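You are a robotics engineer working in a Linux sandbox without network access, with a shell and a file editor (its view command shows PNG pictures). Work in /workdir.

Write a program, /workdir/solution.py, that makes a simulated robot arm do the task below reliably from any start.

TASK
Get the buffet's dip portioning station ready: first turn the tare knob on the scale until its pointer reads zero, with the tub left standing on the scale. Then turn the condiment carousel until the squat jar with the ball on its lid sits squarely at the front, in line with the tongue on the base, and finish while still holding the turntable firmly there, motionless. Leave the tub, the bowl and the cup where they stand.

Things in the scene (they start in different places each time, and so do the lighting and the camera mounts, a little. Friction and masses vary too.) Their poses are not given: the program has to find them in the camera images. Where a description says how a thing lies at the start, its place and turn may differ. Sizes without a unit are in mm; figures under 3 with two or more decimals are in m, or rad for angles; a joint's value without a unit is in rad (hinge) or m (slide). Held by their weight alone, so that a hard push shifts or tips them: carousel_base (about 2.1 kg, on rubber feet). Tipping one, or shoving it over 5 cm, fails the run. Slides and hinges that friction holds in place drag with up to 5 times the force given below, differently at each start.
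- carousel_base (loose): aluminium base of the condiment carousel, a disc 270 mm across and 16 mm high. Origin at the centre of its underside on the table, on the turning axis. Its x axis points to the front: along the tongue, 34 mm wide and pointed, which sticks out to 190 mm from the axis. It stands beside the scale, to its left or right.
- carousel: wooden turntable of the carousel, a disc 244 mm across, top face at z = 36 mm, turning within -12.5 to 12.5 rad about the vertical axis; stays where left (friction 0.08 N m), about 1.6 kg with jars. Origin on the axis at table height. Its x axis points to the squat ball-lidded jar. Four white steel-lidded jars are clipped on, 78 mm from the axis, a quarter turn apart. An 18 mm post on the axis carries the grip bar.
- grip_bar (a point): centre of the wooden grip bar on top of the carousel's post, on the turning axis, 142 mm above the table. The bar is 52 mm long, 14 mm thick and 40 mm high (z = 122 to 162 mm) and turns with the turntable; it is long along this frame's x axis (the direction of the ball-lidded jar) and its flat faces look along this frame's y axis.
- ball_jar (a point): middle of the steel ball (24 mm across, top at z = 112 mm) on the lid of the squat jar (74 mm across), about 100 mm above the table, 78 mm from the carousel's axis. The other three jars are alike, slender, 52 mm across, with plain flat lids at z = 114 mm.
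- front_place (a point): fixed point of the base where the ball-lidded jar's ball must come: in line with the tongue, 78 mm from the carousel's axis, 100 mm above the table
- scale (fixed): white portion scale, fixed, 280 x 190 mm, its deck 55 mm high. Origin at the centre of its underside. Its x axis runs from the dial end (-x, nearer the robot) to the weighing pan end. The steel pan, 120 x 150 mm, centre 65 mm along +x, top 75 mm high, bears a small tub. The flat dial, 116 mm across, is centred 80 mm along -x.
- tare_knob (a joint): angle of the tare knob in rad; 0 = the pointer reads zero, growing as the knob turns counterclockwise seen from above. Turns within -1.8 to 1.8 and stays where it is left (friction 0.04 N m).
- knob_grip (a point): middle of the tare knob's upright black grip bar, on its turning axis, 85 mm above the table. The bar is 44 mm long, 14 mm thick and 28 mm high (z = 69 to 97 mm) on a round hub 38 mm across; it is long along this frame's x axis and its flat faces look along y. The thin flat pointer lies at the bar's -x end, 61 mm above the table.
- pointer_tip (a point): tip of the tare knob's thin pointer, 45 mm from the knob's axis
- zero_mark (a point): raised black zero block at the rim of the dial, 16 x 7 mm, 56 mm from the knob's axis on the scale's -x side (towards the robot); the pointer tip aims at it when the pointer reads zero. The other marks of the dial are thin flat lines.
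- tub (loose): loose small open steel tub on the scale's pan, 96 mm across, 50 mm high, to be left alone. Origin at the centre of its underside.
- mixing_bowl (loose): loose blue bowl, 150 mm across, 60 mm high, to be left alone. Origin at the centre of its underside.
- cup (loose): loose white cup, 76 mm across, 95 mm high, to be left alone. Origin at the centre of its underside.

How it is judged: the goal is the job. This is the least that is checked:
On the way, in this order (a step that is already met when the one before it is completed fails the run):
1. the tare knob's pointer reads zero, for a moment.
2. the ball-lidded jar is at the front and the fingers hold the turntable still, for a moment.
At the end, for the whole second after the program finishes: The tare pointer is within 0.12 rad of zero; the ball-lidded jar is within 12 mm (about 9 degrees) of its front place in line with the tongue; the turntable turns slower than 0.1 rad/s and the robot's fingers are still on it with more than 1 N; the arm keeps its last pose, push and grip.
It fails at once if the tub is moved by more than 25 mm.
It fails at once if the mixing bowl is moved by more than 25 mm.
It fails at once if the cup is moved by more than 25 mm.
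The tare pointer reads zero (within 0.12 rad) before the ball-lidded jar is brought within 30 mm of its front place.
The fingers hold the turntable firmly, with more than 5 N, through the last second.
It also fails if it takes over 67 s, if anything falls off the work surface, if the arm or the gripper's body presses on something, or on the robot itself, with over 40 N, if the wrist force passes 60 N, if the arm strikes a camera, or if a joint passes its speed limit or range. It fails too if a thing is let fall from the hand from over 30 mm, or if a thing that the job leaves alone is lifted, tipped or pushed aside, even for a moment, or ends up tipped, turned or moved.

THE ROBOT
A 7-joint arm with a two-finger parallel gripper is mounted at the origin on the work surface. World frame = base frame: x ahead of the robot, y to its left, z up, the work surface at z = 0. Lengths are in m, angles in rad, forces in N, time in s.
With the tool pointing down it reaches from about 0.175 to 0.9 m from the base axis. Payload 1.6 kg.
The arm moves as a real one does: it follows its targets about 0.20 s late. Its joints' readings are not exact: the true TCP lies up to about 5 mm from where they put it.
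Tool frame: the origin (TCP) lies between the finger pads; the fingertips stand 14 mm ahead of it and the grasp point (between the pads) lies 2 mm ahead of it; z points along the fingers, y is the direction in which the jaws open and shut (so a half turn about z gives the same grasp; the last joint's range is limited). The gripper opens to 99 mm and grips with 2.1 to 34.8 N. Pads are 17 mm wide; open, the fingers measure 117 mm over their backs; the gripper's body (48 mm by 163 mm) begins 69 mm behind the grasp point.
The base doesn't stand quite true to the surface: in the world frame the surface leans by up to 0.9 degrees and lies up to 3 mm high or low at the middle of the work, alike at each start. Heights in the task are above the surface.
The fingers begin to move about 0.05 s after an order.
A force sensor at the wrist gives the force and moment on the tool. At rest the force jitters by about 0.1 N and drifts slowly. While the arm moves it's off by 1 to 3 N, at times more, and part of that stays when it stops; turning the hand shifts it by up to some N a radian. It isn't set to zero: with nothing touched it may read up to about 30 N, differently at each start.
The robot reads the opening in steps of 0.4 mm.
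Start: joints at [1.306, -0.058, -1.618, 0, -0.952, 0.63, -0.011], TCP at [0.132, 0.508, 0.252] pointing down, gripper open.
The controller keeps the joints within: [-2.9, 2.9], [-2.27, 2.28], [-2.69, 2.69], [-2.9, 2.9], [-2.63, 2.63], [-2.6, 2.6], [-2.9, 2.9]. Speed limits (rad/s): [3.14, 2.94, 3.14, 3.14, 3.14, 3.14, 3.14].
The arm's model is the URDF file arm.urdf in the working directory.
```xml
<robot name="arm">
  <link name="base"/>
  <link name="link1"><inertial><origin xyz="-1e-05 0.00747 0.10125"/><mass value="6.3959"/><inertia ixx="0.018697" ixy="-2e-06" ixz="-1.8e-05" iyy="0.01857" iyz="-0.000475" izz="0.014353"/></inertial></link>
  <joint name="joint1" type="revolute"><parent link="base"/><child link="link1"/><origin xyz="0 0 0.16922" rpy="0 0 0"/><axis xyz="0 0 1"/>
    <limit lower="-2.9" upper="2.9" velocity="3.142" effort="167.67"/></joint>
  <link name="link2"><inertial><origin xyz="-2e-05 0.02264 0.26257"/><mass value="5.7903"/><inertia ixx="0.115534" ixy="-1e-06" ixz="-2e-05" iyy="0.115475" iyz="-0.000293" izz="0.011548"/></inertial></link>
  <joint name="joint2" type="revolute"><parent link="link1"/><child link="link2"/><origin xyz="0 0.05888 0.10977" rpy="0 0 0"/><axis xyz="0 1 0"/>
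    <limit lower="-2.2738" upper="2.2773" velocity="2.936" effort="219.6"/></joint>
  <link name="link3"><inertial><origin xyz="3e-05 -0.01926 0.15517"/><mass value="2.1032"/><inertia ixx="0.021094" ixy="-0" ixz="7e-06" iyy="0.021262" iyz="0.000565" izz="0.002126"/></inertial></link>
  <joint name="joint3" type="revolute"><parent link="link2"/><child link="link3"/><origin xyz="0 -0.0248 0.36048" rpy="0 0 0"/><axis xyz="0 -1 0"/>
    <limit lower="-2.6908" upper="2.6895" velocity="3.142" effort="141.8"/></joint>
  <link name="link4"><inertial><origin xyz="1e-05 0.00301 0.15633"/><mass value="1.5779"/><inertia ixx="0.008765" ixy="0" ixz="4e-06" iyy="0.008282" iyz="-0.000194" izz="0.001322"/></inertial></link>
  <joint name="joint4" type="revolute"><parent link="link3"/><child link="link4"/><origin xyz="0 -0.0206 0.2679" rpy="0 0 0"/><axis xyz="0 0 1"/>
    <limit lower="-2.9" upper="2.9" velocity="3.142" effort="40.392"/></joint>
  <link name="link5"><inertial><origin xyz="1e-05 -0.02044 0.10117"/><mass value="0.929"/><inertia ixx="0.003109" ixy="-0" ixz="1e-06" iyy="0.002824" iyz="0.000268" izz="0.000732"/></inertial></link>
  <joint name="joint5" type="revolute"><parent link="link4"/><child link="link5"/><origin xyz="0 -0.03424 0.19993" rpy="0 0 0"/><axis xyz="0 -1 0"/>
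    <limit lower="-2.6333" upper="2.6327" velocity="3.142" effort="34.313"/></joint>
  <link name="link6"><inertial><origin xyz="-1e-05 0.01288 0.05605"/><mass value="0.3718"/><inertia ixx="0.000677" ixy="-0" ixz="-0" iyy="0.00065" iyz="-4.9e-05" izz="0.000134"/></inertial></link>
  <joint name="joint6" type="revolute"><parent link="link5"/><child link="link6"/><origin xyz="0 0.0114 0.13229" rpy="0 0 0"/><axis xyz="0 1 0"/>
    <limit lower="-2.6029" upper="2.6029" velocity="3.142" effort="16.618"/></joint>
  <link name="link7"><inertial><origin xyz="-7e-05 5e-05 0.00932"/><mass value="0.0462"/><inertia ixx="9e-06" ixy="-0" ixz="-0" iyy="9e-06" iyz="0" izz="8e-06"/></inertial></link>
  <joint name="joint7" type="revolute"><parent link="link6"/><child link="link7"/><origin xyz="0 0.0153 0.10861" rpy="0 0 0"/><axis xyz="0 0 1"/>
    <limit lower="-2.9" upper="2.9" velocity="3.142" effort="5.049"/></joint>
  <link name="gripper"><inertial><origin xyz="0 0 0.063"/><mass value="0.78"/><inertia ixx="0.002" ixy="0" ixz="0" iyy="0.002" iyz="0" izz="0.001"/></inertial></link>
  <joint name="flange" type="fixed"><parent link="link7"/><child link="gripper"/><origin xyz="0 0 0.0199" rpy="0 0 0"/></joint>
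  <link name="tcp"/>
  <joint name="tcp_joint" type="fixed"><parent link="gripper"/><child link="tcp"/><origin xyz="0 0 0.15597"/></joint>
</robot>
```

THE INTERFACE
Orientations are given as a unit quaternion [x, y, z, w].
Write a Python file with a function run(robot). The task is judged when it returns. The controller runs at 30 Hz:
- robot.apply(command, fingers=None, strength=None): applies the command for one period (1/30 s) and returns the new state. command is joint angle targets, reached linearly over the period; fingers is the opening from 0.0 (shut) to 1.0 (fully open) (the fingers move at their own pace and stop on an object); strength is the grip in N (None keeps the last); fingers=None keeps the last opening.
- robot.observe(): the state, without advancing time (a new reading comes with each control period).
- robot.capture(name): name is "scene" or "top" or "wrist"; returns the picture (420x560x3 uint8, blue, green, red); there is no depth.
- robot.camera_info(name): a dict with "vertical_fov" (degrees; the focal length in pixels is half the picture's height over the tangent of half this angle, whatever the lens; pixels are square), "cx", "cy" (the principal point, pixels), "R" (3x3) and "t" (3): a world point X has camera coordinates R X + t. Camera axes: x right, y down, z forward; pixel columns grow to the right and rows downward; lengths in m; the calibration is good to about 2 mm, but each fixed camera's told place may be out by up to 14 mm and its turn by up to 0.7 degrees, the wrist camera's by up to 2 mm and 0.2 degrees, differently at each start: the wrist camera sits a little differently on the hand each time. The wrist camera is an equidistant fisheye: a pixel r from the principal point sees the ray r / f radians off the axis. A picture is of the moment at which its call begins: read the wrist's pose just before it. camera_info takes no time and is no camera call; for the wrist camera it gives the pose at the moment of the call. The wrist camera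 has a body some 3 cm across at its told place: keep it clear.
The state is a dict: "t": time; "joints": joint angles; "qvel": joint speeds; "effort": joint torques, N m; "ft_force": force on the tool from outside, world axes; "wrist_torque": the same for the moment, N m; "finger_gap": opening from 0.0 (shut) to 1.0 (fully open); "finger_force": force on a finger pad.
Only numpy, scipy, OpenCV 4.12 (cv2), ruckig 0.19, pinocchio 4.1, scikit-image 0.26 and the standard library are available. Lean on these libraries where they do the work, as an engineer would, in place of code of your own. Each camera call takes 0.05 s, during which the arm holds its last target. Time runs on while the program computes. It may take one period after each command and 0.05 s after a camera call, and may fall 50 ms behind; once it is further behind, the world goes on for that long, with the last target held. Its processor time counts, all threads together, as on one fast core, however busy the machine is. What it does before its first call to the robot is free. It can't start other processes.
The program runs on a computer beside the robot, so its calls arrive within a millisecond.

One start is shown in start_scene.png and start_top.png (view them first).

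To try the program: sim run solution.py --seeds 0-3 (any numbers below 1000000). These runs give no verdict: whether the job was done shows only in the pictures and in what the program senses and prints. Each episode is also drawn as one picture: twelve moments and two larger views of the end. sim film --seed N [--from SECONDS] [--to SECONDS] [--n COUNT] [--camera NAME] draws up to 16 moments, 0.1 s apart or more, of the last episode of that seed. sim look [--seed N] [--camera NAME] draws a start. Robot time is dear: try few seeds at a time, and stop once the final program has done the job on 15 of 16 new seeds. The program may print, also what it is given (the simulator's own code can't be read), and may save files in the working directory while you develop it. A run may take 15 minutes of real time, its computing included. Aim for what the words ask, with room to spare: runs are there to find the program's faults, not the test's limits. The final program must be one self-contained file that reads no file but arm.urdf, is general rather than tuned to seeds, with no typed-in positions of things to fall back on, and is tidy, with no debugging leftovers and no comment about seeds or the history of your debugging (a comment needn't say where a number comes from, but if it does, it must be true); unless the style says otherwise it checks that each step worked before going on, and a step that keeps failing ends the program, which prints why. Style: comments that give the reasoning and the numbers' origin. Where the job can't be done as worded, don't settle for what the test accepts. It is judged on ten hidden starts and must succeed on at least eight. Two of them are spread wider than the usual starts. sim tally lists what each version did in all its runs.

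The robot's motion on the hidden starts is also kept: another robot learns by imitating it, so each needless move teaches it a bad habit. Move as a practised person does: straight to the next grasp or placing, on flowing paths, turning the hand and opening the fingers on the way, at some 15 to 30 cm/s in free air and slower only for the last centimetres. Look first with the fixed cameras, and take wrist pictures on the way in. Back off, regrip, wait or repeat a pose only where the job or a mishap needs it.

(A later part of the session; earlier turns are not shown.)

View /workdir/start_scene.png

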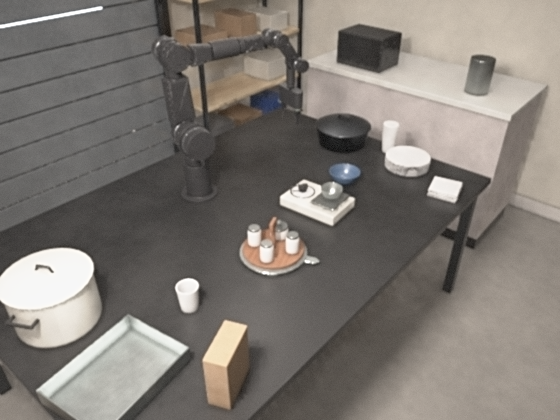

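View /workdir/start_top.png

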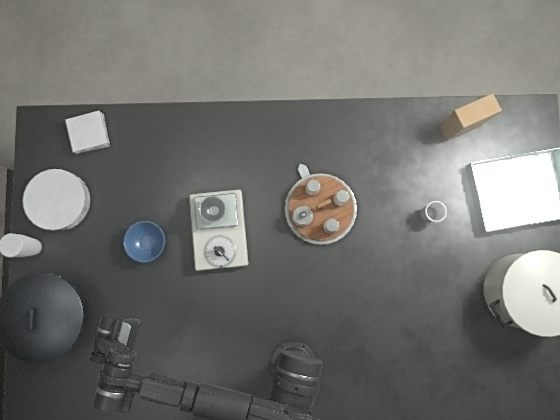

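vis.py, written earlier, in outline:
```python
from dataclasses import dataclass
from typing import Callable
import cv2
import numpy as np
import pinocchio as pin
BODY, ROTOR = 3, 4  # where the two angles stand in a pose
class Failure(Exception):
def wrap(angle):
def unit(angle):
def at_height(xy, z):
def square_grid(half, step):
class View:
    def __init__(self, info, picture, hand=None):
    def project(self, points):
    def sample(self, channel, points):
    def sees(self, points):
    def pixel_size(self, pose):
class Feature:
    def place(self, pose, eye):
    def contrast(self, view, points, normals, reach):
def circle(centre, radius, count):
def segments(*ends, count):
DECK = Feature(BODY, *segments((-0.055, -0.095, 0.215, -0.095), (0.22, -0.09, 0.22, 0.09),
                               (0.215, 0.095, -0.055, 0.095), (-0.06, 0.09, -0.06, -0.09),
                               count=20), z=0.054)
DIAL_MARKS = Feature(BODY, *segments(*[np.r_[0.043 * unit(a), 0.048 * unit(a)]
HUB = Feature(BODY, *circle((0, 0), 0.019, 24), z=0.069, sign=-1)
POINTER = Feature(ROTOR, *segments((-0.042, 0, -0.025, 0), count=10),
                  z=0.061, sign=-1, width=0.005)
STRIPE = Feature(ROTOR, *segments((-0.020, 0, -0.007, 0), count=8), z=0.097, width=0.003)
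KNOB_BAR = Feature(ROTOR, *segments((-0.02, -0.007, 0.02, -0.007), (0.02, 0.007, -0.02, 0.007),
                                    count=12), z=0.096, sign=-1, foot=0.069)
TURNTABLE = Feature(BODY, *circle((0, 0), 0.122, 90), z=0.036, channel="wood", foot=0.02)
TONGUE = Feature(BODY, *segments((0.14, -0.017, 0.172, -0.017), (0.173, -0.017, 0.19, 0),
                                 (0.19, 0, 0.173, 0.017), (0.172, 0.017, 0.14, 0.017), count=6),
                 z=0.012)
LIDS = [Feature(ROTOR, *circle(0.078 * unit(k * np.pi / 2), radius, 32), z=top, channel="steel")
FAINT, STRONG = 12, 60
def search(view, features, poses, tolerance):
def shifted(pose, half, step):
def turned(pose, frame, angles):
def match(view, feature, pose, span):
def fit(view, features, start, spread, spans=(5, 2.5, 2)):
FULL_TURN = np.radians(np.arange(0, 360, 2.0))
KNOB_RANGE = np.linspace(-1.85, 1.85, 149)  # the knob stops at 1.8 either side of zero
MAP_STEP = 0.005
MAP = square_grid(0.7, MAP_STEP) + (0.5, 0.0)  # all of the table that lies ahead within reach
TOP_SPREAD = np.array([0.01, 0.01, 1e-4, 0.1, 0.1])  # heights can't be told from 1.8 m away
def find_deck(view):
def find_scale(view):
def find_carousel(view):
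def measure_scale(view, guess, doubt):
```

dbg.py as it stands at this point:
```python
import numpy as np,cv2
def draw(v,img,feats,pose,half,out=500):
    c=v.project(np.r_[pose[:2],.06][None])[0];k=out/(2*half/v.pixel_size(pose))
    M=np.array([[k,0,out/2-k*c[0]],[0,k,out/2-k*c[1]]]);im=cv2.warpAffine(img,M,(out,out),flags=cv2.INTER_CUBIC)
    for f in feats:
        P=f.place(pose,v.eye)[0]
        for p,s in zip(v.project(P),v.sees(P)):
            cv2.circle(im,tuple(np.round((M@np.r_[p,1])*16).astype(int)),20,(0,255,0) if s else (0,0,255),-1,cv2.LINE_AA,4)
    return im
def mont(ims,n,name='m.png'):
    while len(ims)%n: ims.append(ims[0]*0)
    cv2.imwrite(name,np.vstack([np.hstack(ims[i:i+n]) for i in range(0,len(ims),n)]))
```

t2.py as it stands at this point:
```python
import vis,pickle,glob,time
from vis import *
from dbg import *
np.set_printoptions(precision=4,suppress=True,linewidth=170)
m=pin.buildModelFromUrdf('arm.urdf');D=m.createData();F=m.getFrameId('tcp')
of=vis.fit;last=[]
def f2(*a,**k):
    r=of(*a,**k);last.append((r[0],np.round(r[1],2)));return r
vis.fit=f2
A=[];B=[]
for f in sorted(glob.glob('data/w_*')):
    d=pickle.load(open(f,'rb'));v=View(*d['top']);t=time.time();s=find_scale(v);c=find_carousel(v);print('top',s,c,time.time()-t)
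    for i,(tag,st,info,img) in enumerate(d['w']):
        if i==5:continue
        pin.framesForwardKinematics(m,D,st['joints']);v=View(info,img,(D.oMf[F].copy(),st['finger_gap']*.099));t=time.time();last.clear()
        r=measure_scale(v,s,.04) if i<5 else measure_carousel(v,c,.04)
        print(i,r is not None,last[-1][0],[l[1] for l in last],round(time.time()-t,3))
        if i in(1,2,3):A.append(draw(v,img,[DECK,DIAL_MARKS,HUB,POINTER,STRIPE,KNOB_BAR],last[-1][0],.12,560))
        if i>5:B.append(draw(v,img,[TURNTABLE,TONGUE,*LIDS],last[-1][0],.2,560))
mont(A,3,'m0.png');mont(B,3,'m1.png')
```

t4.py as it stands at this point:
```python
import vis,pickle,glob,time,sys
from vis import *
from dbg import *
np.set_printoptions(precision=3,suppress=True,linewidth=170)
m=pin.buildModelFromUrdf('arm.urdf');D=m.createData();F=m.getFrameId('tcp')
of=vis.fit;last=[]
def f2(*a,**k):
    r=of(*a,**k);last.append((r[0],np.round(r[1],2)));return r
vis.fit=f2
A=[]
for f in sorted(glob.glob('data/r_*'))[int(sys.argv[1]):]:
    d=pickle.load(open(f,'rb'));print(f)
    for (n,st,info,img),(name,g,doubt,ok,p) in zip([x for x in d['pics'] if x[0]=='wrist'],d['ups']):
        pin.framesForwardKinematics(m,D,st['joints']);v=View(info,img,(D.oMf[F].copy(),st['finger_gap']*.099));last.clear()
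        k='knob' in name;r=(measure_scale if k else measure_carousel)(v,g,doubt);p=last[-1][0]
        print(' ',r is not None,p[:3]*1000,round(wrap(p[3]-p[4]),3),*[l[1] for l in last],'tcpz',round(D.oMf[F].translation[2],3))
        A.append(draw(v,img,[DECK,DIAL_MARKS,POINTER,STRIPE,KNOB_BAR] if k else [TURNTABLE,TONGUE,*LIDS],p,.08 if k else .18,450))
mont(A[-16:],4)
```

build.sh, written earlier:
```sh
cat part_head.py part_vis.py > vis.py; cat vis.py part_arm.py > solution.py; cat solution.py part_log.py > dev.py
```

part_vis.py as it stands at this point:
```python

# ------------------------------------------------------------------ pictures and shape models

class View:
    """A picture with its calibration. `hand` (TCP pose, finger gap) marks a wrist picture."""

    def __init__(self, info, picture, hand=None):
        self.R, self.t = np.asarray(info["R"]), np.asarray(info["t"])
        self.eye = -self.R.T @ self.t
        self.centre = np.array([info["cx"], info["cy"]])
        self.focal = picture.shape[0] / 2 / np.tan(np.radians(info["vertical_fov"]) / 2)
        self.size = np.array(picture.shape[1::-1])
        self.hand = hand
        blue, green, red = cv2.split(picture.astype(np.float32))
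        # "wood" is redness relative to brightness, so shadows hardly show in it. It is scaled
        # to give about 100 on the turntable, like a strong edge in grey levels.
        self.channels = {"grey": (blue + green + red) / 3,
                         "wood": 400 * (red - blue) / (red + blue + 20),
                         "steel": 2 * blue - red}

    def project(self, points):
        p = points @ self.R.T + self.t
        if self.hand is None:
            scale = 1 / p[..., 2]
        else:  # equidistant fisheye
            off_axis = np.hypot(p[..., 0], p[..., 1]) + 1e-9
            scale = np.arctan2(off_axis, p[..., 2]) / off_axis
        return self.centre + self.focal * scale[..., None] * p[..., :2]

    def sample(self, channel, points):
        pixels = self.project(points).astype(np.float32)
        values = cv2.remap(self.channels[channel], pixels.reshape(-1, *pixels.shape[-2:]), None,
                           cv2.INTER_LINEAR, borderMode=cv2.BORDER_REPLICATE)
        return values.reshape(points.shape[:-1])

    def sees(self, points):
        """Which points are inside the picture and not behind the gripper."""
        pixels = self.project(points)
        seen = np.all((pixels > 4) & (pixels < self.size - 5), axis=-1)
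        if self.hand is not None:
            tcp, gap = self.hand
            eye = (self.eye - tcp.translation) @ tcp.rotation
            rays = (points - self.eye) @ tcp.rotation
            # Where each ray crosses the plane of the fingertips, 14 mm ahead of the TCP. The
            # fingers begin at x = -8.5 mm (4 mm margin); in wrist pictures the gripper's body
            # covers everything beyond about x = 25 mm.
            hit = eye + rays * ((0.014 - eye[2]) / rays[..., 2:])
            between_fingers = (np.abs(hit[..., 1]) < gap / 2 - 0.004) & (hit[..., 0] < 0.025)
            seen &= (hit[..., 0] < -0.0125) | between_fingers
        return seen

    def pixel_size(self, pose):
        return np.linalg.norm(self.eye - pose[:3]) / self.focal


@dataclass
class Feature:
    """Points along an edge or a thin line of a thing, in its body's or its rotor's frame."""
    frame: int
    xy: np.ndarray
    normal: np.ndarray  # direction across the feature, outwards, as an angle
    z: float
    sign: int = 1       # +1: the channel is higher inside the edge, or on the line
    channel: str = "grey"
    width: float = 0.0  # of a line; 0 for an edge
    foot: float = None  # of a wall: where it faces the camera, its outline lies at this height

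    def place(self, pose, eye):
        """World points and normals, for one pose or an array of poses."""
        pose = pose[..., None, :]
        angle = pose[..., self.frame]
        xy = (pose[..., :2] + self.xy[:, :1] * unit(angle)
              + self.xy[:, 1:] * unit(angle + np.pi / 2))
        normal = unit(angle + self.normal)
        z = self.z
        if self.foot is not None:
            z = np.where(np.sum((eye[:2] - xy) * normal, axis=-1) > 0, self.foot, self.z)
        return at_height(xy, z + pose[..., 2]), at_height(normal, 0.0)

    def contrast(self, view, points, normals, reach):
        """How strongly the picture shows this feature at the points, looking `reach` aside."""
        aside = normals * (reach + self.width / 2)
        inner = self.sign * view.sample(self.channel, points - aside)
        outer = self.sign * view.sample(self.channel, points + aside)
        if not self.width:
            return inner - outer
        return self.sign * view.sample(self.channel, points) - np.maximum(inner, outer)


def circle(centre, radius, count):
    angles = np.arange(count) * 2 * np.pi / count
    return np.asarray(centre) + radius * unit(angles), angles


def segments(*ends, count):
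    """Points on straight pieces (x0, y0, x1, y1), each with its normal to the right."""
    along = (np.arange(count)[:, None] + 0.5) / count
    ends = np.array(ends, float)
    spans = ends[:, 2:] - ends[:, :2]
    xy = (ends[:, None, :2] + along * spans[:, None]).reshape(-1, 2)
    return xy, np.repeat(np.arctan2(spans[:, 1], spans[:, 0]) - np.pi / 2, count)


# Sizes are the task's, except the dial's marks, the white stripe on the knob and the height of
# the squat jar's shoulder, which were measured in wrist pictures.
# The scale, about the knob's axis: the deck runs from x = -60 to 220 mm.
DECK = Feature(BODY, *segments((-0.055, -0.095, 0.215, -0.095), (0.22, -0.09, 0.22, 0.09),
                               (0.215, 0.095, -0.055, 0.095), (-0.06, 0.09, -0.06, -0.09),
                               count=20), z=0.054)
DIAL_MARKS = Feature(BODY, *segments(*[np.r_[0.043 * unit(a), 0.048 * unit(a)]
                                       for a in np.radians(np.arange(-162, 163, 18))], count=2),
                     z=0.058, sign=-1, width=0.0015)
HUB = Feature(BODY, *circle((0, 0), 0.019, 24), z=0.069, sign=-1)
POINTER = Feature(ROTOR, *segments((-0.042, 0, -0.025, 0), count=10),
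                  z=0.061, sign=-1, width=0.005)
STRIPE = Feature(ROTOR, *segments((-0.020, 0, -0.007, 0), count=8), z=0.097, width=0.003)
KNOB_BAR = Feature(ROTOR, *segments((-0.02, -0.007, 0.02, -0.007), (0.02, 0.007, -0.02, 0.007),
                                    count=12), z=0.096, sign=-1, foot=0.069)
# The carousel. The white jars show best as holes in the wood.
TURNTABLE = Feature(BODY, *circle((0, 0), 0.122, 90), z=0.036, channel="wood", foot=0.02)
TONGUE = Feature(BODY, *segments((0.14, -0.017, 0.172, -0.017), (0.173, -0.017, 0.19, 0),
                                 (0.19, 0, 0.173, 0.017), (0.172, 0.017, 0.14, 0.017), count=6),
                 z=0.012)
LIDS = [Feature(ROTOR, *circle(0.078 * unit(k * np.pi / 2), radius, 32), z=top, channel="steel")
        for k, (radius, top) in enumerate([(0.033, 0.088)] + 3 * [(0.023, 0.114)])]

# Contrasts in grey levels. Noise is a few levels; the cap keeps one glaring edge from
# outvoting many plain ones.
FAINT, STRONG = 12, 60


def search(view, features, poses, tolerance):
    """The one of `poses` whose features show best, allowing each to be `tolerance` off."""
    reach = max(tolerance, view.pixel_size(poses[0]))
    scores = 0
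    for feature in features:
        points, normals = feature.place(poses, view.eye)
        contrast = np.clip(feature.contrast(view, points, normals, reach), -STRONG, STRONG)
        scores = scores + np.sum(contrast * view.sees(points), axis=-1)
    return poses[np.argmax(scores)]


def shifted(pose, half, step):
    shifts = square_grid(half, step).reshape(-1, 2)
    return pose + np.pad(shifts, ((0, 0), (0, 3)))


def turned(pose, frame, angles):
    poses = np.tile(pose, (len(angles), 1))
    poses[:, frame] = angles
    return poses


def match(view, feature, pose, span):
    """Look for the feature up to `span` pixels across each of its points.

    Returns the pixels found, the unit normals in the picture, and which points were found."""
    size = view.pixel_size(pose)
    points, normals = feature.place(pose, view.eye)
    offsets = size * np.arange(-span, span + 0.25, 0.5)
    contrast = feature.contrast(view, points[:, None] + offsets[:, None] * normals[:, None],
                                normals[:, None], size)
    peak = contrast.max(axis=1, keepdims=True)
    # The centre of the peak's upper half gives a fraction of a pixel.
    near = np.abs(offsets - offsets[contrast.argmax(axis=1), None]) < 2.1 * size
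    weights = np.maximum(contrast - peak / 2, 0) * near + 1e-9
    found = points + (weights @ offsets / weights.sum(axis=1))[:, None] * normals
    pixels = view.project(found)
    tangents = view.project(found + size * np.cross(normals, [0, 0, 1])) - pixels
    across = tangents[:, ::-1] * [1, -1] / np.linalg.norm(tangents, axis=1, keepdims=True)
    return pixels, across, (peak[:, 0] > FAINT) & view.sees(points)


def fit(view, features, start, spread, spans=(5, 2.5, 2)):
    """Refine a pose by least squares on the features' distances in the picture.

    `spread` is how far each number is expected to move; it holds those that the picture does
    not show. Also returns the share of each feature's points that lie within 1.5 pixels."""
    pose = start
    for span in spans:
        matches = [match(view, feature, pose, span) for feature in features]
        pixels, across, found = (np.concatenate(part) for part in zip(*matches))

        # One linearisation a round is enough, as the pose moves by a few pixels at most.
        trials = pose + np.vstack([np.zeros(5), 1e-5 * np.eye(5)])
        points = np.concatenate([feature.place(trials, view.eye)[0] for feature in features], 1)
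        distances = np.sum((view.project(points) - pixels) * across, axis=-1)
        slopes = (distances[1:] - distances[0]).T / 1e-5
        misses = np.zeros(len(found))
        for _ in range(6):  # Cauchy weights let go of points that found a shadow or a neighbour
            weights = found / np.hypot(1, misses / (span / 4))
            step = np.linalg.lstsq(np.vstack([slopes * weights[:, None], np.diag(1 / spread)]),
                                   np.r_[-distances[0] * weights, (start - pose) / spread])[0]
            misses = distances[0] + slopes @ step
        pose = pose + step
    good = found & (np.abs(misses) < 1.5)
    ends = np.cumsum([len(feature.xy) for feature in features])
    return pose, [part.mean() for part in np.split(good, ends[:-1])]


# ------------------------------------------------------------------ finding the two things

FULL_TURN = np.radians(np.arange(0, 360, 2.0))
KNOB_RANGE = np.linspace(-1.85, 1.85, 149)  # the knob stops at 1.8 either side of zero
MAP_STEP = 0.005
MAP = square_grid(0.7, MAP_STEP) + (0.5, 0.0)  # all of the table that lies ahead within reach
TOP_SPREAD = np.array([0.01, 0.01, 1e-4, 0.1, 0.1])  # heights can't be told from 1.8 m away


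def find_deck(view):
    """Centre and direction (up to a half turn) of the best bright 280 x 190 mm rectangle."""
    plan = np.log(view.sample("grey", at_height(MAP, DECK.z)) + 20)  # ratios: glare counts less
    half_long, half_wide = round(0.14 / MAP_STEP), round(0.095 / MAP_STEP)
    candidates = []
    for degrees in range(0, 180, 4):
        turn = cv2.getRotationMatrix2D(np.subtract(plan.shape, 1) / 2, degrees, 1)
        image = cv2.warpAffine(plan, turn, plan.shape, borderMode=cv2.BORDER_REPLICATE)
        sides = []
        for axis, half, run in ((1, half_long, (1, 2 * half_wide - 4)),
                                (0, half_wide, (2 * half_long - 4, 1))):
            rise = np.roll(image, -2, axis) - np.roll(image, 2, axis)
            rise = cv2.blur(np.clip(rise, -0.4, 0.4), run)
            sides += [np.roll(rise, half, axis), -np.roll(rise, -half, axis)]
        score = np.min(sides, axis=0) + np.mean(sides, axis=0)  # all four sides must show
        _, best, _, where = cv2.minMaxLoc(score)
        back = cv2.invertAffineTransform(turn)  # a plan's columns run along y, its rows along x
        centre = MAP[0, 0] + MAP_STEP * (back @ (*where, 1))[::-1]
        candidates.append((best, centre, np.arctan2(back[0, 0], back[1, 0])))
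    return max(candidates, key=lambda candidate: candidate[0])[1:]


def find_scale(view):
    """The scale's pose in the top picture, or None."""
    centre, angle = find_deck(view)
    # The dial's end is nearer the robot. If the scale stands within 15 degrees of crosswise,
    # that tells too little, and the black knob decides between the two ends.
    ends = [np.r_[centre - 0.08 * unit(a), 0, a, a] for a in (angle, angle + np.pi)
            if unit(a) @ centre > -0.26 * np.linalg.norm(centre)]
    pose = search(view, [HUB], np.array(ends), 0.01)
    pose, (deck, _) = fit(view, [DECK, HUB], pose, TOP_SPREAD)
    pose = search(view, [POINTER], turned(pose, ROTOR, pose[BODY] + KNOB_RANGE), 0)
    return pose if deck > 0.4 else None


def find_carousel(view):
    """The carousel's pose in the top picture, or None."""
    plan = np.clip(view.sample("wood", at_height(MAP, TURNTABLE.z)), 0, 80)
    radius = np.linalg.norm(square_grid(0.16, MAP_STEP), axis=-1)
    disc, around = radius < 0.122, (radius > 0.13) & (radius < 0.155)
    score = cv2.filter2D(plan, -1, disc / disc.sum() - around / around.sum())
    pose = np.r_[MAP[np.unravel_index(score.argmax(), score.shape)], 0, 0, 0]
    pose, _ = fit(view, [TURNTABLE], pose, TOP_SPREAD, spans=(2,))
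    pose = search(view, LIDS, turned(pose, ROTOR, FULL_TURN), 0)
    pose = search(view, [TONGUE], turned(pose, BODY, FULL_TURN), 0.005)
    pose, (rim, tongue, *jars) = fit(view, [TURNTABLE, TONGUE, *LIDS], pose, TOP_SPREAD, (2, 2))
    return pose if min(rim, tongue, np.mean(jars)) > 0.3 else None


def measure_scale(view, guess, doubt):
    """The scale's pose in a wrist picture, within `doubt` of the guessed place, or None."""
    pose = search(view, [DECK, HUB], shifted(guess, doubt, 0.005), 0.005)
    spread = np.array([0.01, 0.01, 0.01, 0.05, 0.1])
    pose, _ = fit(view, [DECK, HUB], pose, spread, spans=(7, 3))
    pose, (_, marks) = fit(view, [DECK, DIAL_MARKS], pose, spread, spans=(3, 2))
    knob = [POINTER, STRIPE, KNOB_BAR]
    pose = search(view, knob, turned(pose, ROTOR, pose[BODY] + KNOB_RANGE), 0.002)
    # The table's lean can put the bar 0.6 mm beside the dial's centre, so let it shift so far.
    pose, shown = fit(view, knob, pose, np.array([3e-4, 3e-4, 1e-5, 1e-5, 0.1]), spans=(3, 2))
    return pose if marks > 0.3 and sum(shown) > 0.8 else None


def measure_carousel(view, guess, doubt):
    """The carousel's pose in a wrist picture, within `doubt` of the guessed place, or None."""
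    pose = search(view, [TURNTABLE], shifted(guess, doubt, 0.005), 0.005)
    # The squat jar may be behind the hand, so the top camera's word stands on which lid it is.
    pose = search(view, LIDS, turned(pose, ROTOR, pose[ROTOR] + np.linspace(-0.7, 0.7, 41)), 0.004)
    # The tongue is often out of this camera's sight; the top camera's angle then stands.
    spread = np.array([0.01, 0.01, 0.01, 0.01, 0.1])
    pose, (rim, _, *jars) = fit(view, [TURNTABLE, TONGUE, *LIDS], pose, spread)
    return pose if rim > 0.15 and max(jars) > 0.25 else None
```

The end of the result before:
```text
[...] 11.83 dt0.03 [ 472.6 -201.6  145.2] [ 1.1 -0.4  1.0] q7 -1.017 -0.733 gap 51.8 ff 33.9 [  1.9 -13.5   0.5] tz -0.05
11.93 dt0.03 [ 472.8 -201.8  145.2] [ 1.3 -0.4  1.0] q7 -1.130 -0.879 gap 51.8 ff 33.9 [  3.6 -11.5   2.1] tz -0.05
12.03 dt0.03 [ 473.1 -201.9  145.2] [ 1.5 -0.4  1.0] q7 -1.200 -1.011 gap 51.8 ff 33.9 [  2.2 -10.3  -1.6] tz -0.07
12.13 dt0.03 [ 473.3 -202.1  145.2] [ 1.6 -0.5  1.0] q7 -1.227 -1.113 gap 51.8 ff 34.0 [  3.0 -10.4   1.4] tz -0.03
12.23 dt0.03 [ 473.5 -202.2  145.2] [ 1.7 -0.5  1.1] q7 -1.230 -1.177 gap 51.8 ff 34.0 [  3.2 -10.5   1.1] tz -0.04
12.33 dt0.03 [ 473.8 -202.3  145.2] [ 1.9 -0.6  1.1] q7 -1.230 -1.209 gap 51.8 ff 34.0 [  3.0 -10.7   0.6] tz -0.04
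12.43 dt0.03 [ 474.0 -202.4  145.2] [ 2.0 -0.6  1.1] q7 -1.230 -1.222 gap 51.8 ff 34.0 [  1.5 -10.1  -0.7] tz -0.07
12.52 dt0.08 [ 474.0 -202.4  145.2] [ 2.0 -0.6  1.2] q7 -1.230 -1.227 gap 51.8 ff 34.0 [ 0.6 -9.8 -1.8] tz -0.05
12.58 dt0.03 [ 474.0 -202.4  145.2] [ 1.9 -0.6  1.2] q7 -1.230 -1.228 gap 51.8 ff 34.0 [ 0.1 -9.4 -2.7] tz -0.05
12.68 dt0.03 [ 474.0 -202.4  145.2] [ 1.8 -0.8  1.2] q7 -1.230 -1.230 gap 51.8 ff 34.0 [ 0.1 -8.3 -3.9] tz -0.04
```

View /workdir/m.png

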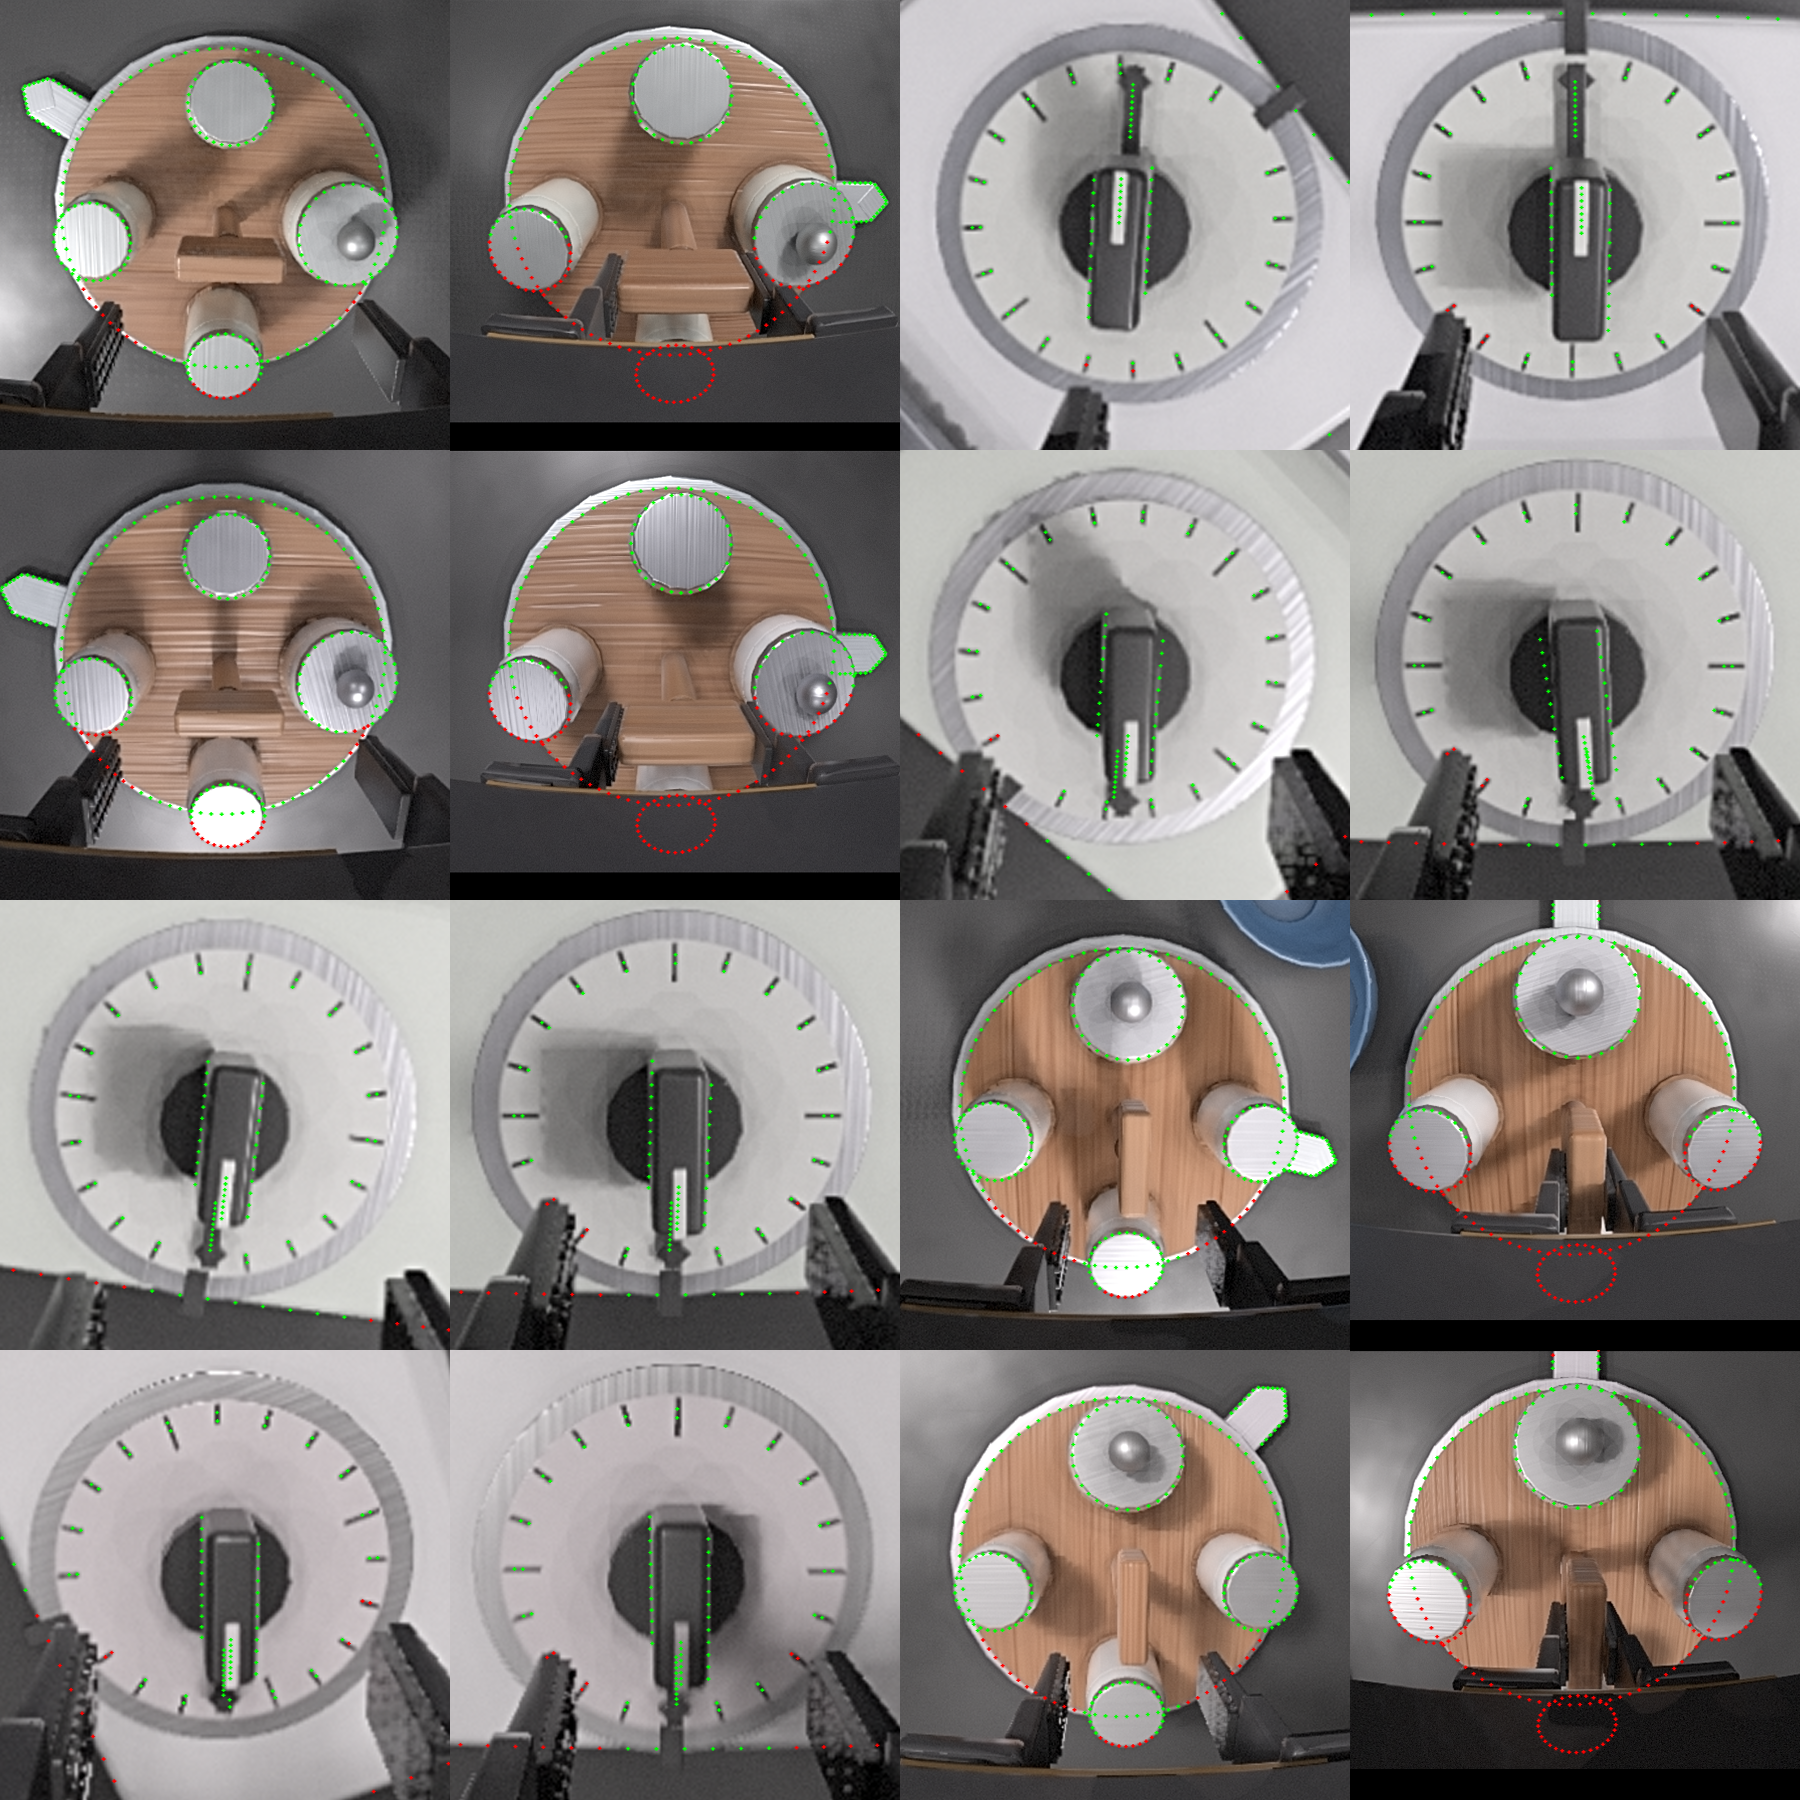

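```bash
cd /workdir; cat > t7.py <<'E'
import pickle,glob,sys
from vis import *
from dbg import *
np.set_printoptions(precision=3,suppress=True,linewidth=170,floatmode='fixed')
m=pin.buildModelFromUrdf('arm.urdf');D=m.createData();F=m.getFrameId('tcp')
def mk(st,info,img):
    pin.framesForwardKinematics(m,D,st['joints']);return View(info,img,(D.oMf[F].copy(),st['finger_gap']*.099))
C=[]
for f in sorted(glob.glob('data/w_*')):
    d=pickle.load(open(f,'rb'));s=find_scale(View(*d['top']))
    for i in (1,2,3,4):C.append(('w',mk(*d['w'][i][1:]),d['w'][i][3],s,.04))
for f in sorted(glob.glob('data/r_*')):
    d=pickle.load(open(f,'rb'))
    for (n,st,info,img),(name,g,doubt,ok,p) in zip([x for x in d['pics'] if x[0]=='wrist'],d['ups']):
        if 'knob' in name:C.append(('r',mk(st,info,img),img,g,doubt))
HEAD=Feature(ROTOR,*segments((-.043,0,-.039,0),count=8),z=.061,sign=-1,width=.010)
STR=Feature(ROTOR,*segments((-.021,0,-.005,0),count=8),z=.097,width=.004)
A=[]
for tag,v,img,g,doubt in C:
    pose = search(v, [DECK, HUB], shifted(g, doubt, 0.005), 0.005)
    spread = np.array([0.01, 0.01, 0.01, 0.05, 0.1])
    pose, _ = fit(v, [DECK, HUB], pose, spread, spans=(7, 3))
    pose, _ = fit(v, [DECK, DIAL_MARKS], pose, spread, spans=(3, 2));out=[]
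    p0=search(v,[HEAD,STR,KNOB_BAR],turned(pose,ROTOR,pose[BODY]+KNOB_RANGE),.002)
    for k,sp in [([POINTER,STRIPE,KNOB_BAR],3e-4),([HEAD],1e-5),([STR],1e-5),([KNOB_BAR],3e-4),([HEAD,STR],1e-5),([HEAD,STR,KNOB_BAR],3e-4),([HEAD,STR,KNOB_BAR],1e-5)]:
        p,sh=fit(v,k,p0,np.array([sp,sp,1e-5,1e-5,.1]),(4,3));out.append(wrap(p[4]-p[3]))
    print(tag,'far ' if unit(p[4])@(v.eye-p[:3])[:2]>0 else 'near',f'{wrap(p0[4]-p0[3]):.3f}',np.array(out),np.array(sh),round(v.eye[2]-.134,3))
    A.append(draw(v,img,[HEAD,STR,KNOB_BAR,DIAL_MARKS],p,.06,400))
mont(A[12:][-20:],5)
E
python3 t7.py
```

View /workdir/m.png

```text
w far  1.250 [1.217 1.214 1.240 1.306 1.217 1.217 1.218] [1.000 1.000 0.208] 0.251
w far  1.250 [1.215 1.206 1.233 1.246 1.210 1.204 1.209] [1.000 1.000 0.208] 0.171
w near 1.225 [1.211 1.211 1.231 1.164 1.214 1.205 1.213] [0.875 1.000 0.250] 0.131
w far  1.250 [1.211 1.213 1.224 1.242 1.215 1.215 1.216] [1.000 1.000 0.333] 0.249
w far  0.525 [0.555 0.576 0.558 0.603 0.574 0.574 0.576] [1.000 1.000 0.417] 0.251
w far  0.600 [0.567 0.576 0.552 0.619 0.571 0.575 0.572] [1.000 1.000 0.375] 0.171
w near 0.575 [0.557 0.569 0.543 0.530 0.565 0.564 0.565] [0.875 1.000 0.250] 0.131
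w far  0.500 [0.557 0.559 0.527 0.575 0.552 0.560 0.554] [1.000 1.000 0.417] 0.249
w far  1.300 [1.237 1.238 1.291 1.301 1.245 1.238 1.247] [1.000 1.000 0.167] 0.251
w far  1.200 [1.232 1.239 1.271 1.196 1.246 1.232 1.246] [0.625 1.000 0.250] 0.171
w far  1.300 [1.260 1.300 1.258 1.296 1.258 1.261 1.263] [0.000 1.000 0.292] 0.131
w far  1.275 [1.275 1.235 1.274 1.312 1.242 1.246 1.249] [1.000 1.000 0.250] 0.249
r near 1.225 [1.208 1.202 1.229 1.188 1.205 1.205 1.204] [1.000 1.000 0.500] 0.205
r near -0.025 [ 0.010 -0.004  0.005  0.006  0.001  0.004  0.004] [0.625 1.000 0.542] 0.148
r far  0.600 [0.581 0.560 0.594 0.613 0.567 0.565 0.571] [1.000 1.000 0.542] 0.206
r far  0.050 [0.036 0.041 0.013 0.063 0.030 0.037 0.032] [0.750 1.000 0.542] 0.159
r near 0.850 [0.851 0.854 0.865 0.843 0.856 0.849 0.854] [1.000 1.000 0.292] 0.206
r near -0.025 [ 0.015  0.020 -0.004 -0.059  0.014  0.022  0.013] [0.875 1.000 0.292] 0.164
r far  0.775 [0.667 0.726 0.775 0.779 0.732 0.729 0.738] [0.875 1.000 0.208] 0.204
r far  0.075 [0.094 0.034 0.096 0.103 0.050 0.048 0.058] [0.500 1.000 0.333] 0.159
r far  1.575 [1.591 1.583 1.547 1.747 1.582 1.589 1.584] [1.000 0.000 0.125] 0.219
r far  0.050 [ 0.021 -0.008  0.047  0.097  0.002 -0.008  0.007] [0.625 1.000 0.208] 0.158
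r far  1.200 [1.211 1.209 1.238 1.259 1.213 1.214 1.216] [0.875 1.000 0.542] 0.205
r far  0.050 [0.031 0.028 0.027 0.044 0.027 0.034 0.029] [1.000 1.000 0.667] 0.161
```

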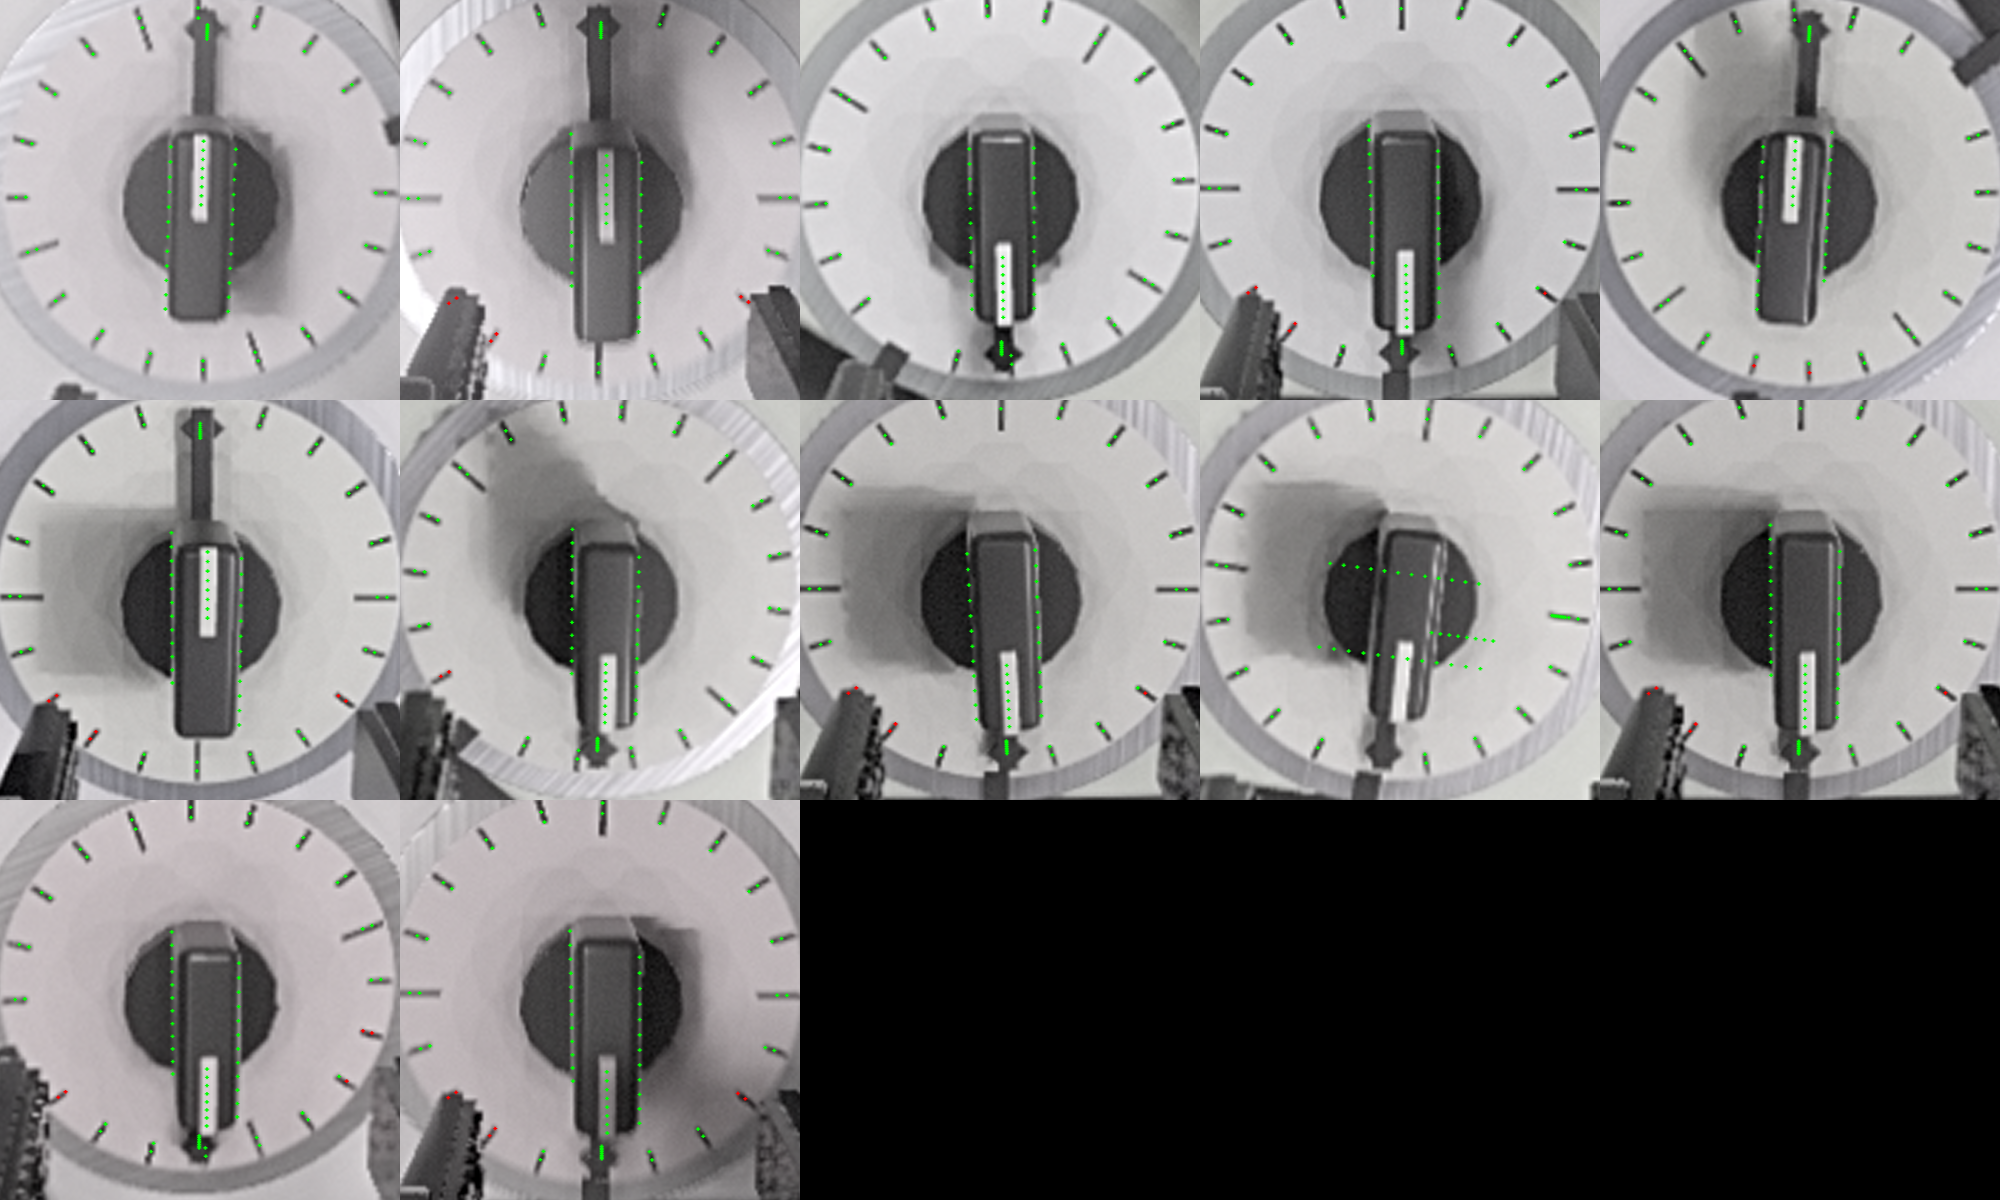

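```bash
cd /workdir; python3 - <<'E'
s=open('part_vis.py').read()
a=s.index("STRIPE = ");b=s.index("# The carousel. The white")
s=s[:a]+'''ARROWHEAD = Feature(ROTOR, *segments((-0.043, 0, -0.0395, 0), count=8),
                    z=0.061, sign=-1, width=0.010)
STRIPE = Feature(ROTOR, *segments((-0.021, 0, -0.005, 0), count=8), z=0.097, width=0.004)
'''+s[b:]
a=s.index("    knob = [POINTER, STRIPE");b=s.index("def measure_carousel")
s=s[:a]+'''    # Seen from its far end the bar hides the pointer's shaft, but not its head, nor the white
    # stripe on the bar's top. The dial's marks have fixed the axis, so only the angle is free.
    knob = [ARROWHEAD, STRIPE]
    pose = search(view, knob, turned(pose, ROTOR, pose[BODY] + KNOB_RANGE), 0.002)
    pose, shown = fit(view, knob, pose, np.array([1e-5, 1e-5, 1e-5, 1e-5, 0.1]), spans=(4, 3))
    return pose if marks > 0.3 and min(shown) > 0.2 else None


'''+s[b:]
s=s.replace('''# Sizes are the task's, except the dial's marks, the white stripe on the knob and the height of
# the squat jar's shoulder, which were measured in wrist pictures.''','''# Sizes are the task's where it gives them. The rest (dial marks, pointer widths, the knob's white
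# stripe, lid radii, heights of tongue and turntable edge) were matched to wrist pictures by eye.''')
s=s.replace("# The carousel. The white jars show best as holes in the wood.","# The carousel. The jars' sides take on the wood's colour, so only their lids are used.")
s=s.replace('''# to give about 100 on the turntable, like a strong edge in grey levels.
''','''# to give about 100 on the turntable, like a strong edge in grey levels. "steel" is
        # brightness less redness, which sets the lids off from both the wood and the table.
''')
open('part_vis.py','w').write(s)
E
sh build.sh; sed -i 's/POINTER,STRIPE,KNOB_BAR/ARROWHEAD,STRIPE/' t2.py t4.py; python3 t2.py | grep -E '^[0-4] '; python3 t4.py 0
```

```text
0 False [ 0.562  -0.2855  0.0066  0.008   1.1567] [array([0.57, 0.38]), array([0.65, 0.08]), array([1.  , 0.12])] 0.024
1 True [ 0.5585 -0.2826 -0.0064  0.0135  1.231 ] [array([0.56, 0.79]), array([0.56, 0.95]), array([1., 1.])] 0.022
2 True [ 0.5585 -0.2828 -0.0064  0.0138  1.2229] [array([0.44, 0.71]), array([0.44, 0.92]), array([1., 1.])] 0.029
3 True [ 0.5622 -0.2827 -0.0027  0.012   1.2265] [array([0.44, 0.5 ]), array([0.32, 0.79]), array([1., 1.])] 0.026
4 True [ 0.56   -0.2818 -0.0062  0.0101  1.2262] [array([0.66, 0.67]), array([0.66, 0.95]), array([1., 1.])] 0.026
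0 True [ 0.633  -0.0839 -0.0069  0.6928  1.2951] [array([0.66, 0.83]), array([0.66, 0.55]), array([0.88, 1.  ])] 0.025
1 True [ 0.6329 -0.0836 -0.0069  0.6885  1.2628] [array([0.65, 0.71]), array([0.65, 0.97]), array([1., 1.])] 0.025
2 True [ 0.6326 -0.0842 -0.0072  0.6881  1.2574] [array([0.48, 0.71]), array([0.48, 0.84]), array([1., 1.])] 0.024
3 True [ 0.6338 -0.0811 -0.0038  0.6881  1.252 ] [array([0.38, 0.38]), array([0.28, 0.71]), array([0.88, 1.  ])] 0.025
4 True [ 0.633  -0.0823 -0.0066  0.6869  1.238 ] [array([0.72, 0.71]), array([0.72, 1.  ]), array([1., 1.])] 0.025
0 True [ 0.6135  0.2577 -0.0037 -0.5692  0.6677] [array([0.52, 0.54]), array([0.64, 0.97]), array([1., 1.])] 0.03
1 True [ 0.6132  0.2582 -0.0066 -0.5653  0.6799] [array([0.64, 0.83]), array([0.64, 0.97]), array([1., 1.])] 0.026
2 True [ 0.6137  0.2583 -0.0038 -0.5687  0.6777] [array([0.49, 0.75]), array([0.51, 0.84]), array([0.75, 1.  ])] 0.025
3 False [ 0.6128  0.2593 -0.0067 -0.5666  0.6894] [array([0.38, 0.54]), array([0.38, 0.79]), array([0., 1.])] 0.026
4 True [ 0.6132  0.2587 -0.0068 -0.5651  0.6774] [array([0.74, 0.88]), array([0.74, 0.97]), array([1., 1.])] 0.025
data/r_1799215348.022.pkl
  True [ 563.532 -284.036   -4.923] -1.205 [0.62 0.83] [0.62 0.97] [1. 1.] tcpz 0.204
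  True [ 562.216 -286.331    0.156] -0.003 [0.38 0.71] [0.34 0.84] [0.75 1.  ] tcpz 0.148
  True [576.501 169.354  -6.623] -2.983 [0.5  1.   0.38 0.66 0.59 0.56] tcpz 0.23
  True [579.218 164.815  -2.034] 0.016 [0.43 0.   0.   0.41 0.75 0.41] tcpz 0.14
data/r_1799216095.883.pkl
  True [598.057 163.441  -7.884] -0.568 [0.57 0.75] [0.57 0.95] [1. 1.] tcpz 0.205
  True [597.821 164.545  -8.047] -0.03 [0.4  0.71] [0.4  0.87] [1. 1.] tcpz 0.158
  True [ 473.588 -199.333   -2.338] 2.582 [0.58 1.   0.94 0.62 0.59 0.53] tcpz 0.229
  True [ 470.746 -201.919   -3.605] 0.029 [0.46 0.88 0.28 0.41 0.34 0.  ] tcpz 0.144
data/r_1799216110.404.pkl
  True [ 453.3   -270.592   -2.481] -0.854 [0.57 0.79] [0.57 0.95] [1. 1.] tcpz 0.206
  True [ 453.159 -270.555   -1.383] -0.013 [0.39 0.75] [0.38 0.84] [1. 1.] tcpz 0.164
  True [492.242 139.424  -3.046] 2.806 [0.6  1.   0.91 0.66 0.59 0.28] tcpz 0.232
  True [492.053 138.434  -3.533] 0.014 [0.46 0.88 0.41 0.5  0.31 0.  ] tcpz 0.143
data/r_1799216127.878.pkl
  True [ 584.272 -143.852   -7.071] -0.733 [0.54 0.79] [0.54 0.92] [1. 1.] tcpz 0.204
  True [ 584.077 -144.136   -8.033] -0.051 [0.41 0.75] [0.41 0.87] [0.62 1.  ] tcpz 0.159
  True [ 584.283 -143.77    -8.024] -0.051 [0.5  0.75] [0.5 1. ] [1. 1.] tcpz 0.218
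  True [ 584.072 -144.144   -8.117] -0.003 [0.41 0.75] [0.41 0.87] [0.75 1.  ] tcpz 0.158
  True [431.831 325.553  -4.415] -1.782 [0.48 1.   0.5  0.78 0.62 0.47] tcpz 0.233
  True [431.984 326.859  -4.734] -0.014 [0.41 0.25 0.53 0.34 0.   0.25] tcpz 0.142
data/r_1799216142.633.pkl
  True [405.356 273.079  -6.393] -1.213 [0.46 0.88] [0.46 0.84] [1. 1.] tcpz 0.204
  True [403.936 274.388  -3.421] -0.026 [0.36 0.71] [0.38 0.84] [1. 1.] tcpz 0.16
  True [617.855 -50.817  -6.176] -0.736 [0.5  1.   0.47 0.53 0.66 0.72] tcpz 0.232
  True [617.569 -49.672  -3.857] -0.018 [0.4  0.21 0.59 0.31 0.   0.38] tcpz 0.14
```

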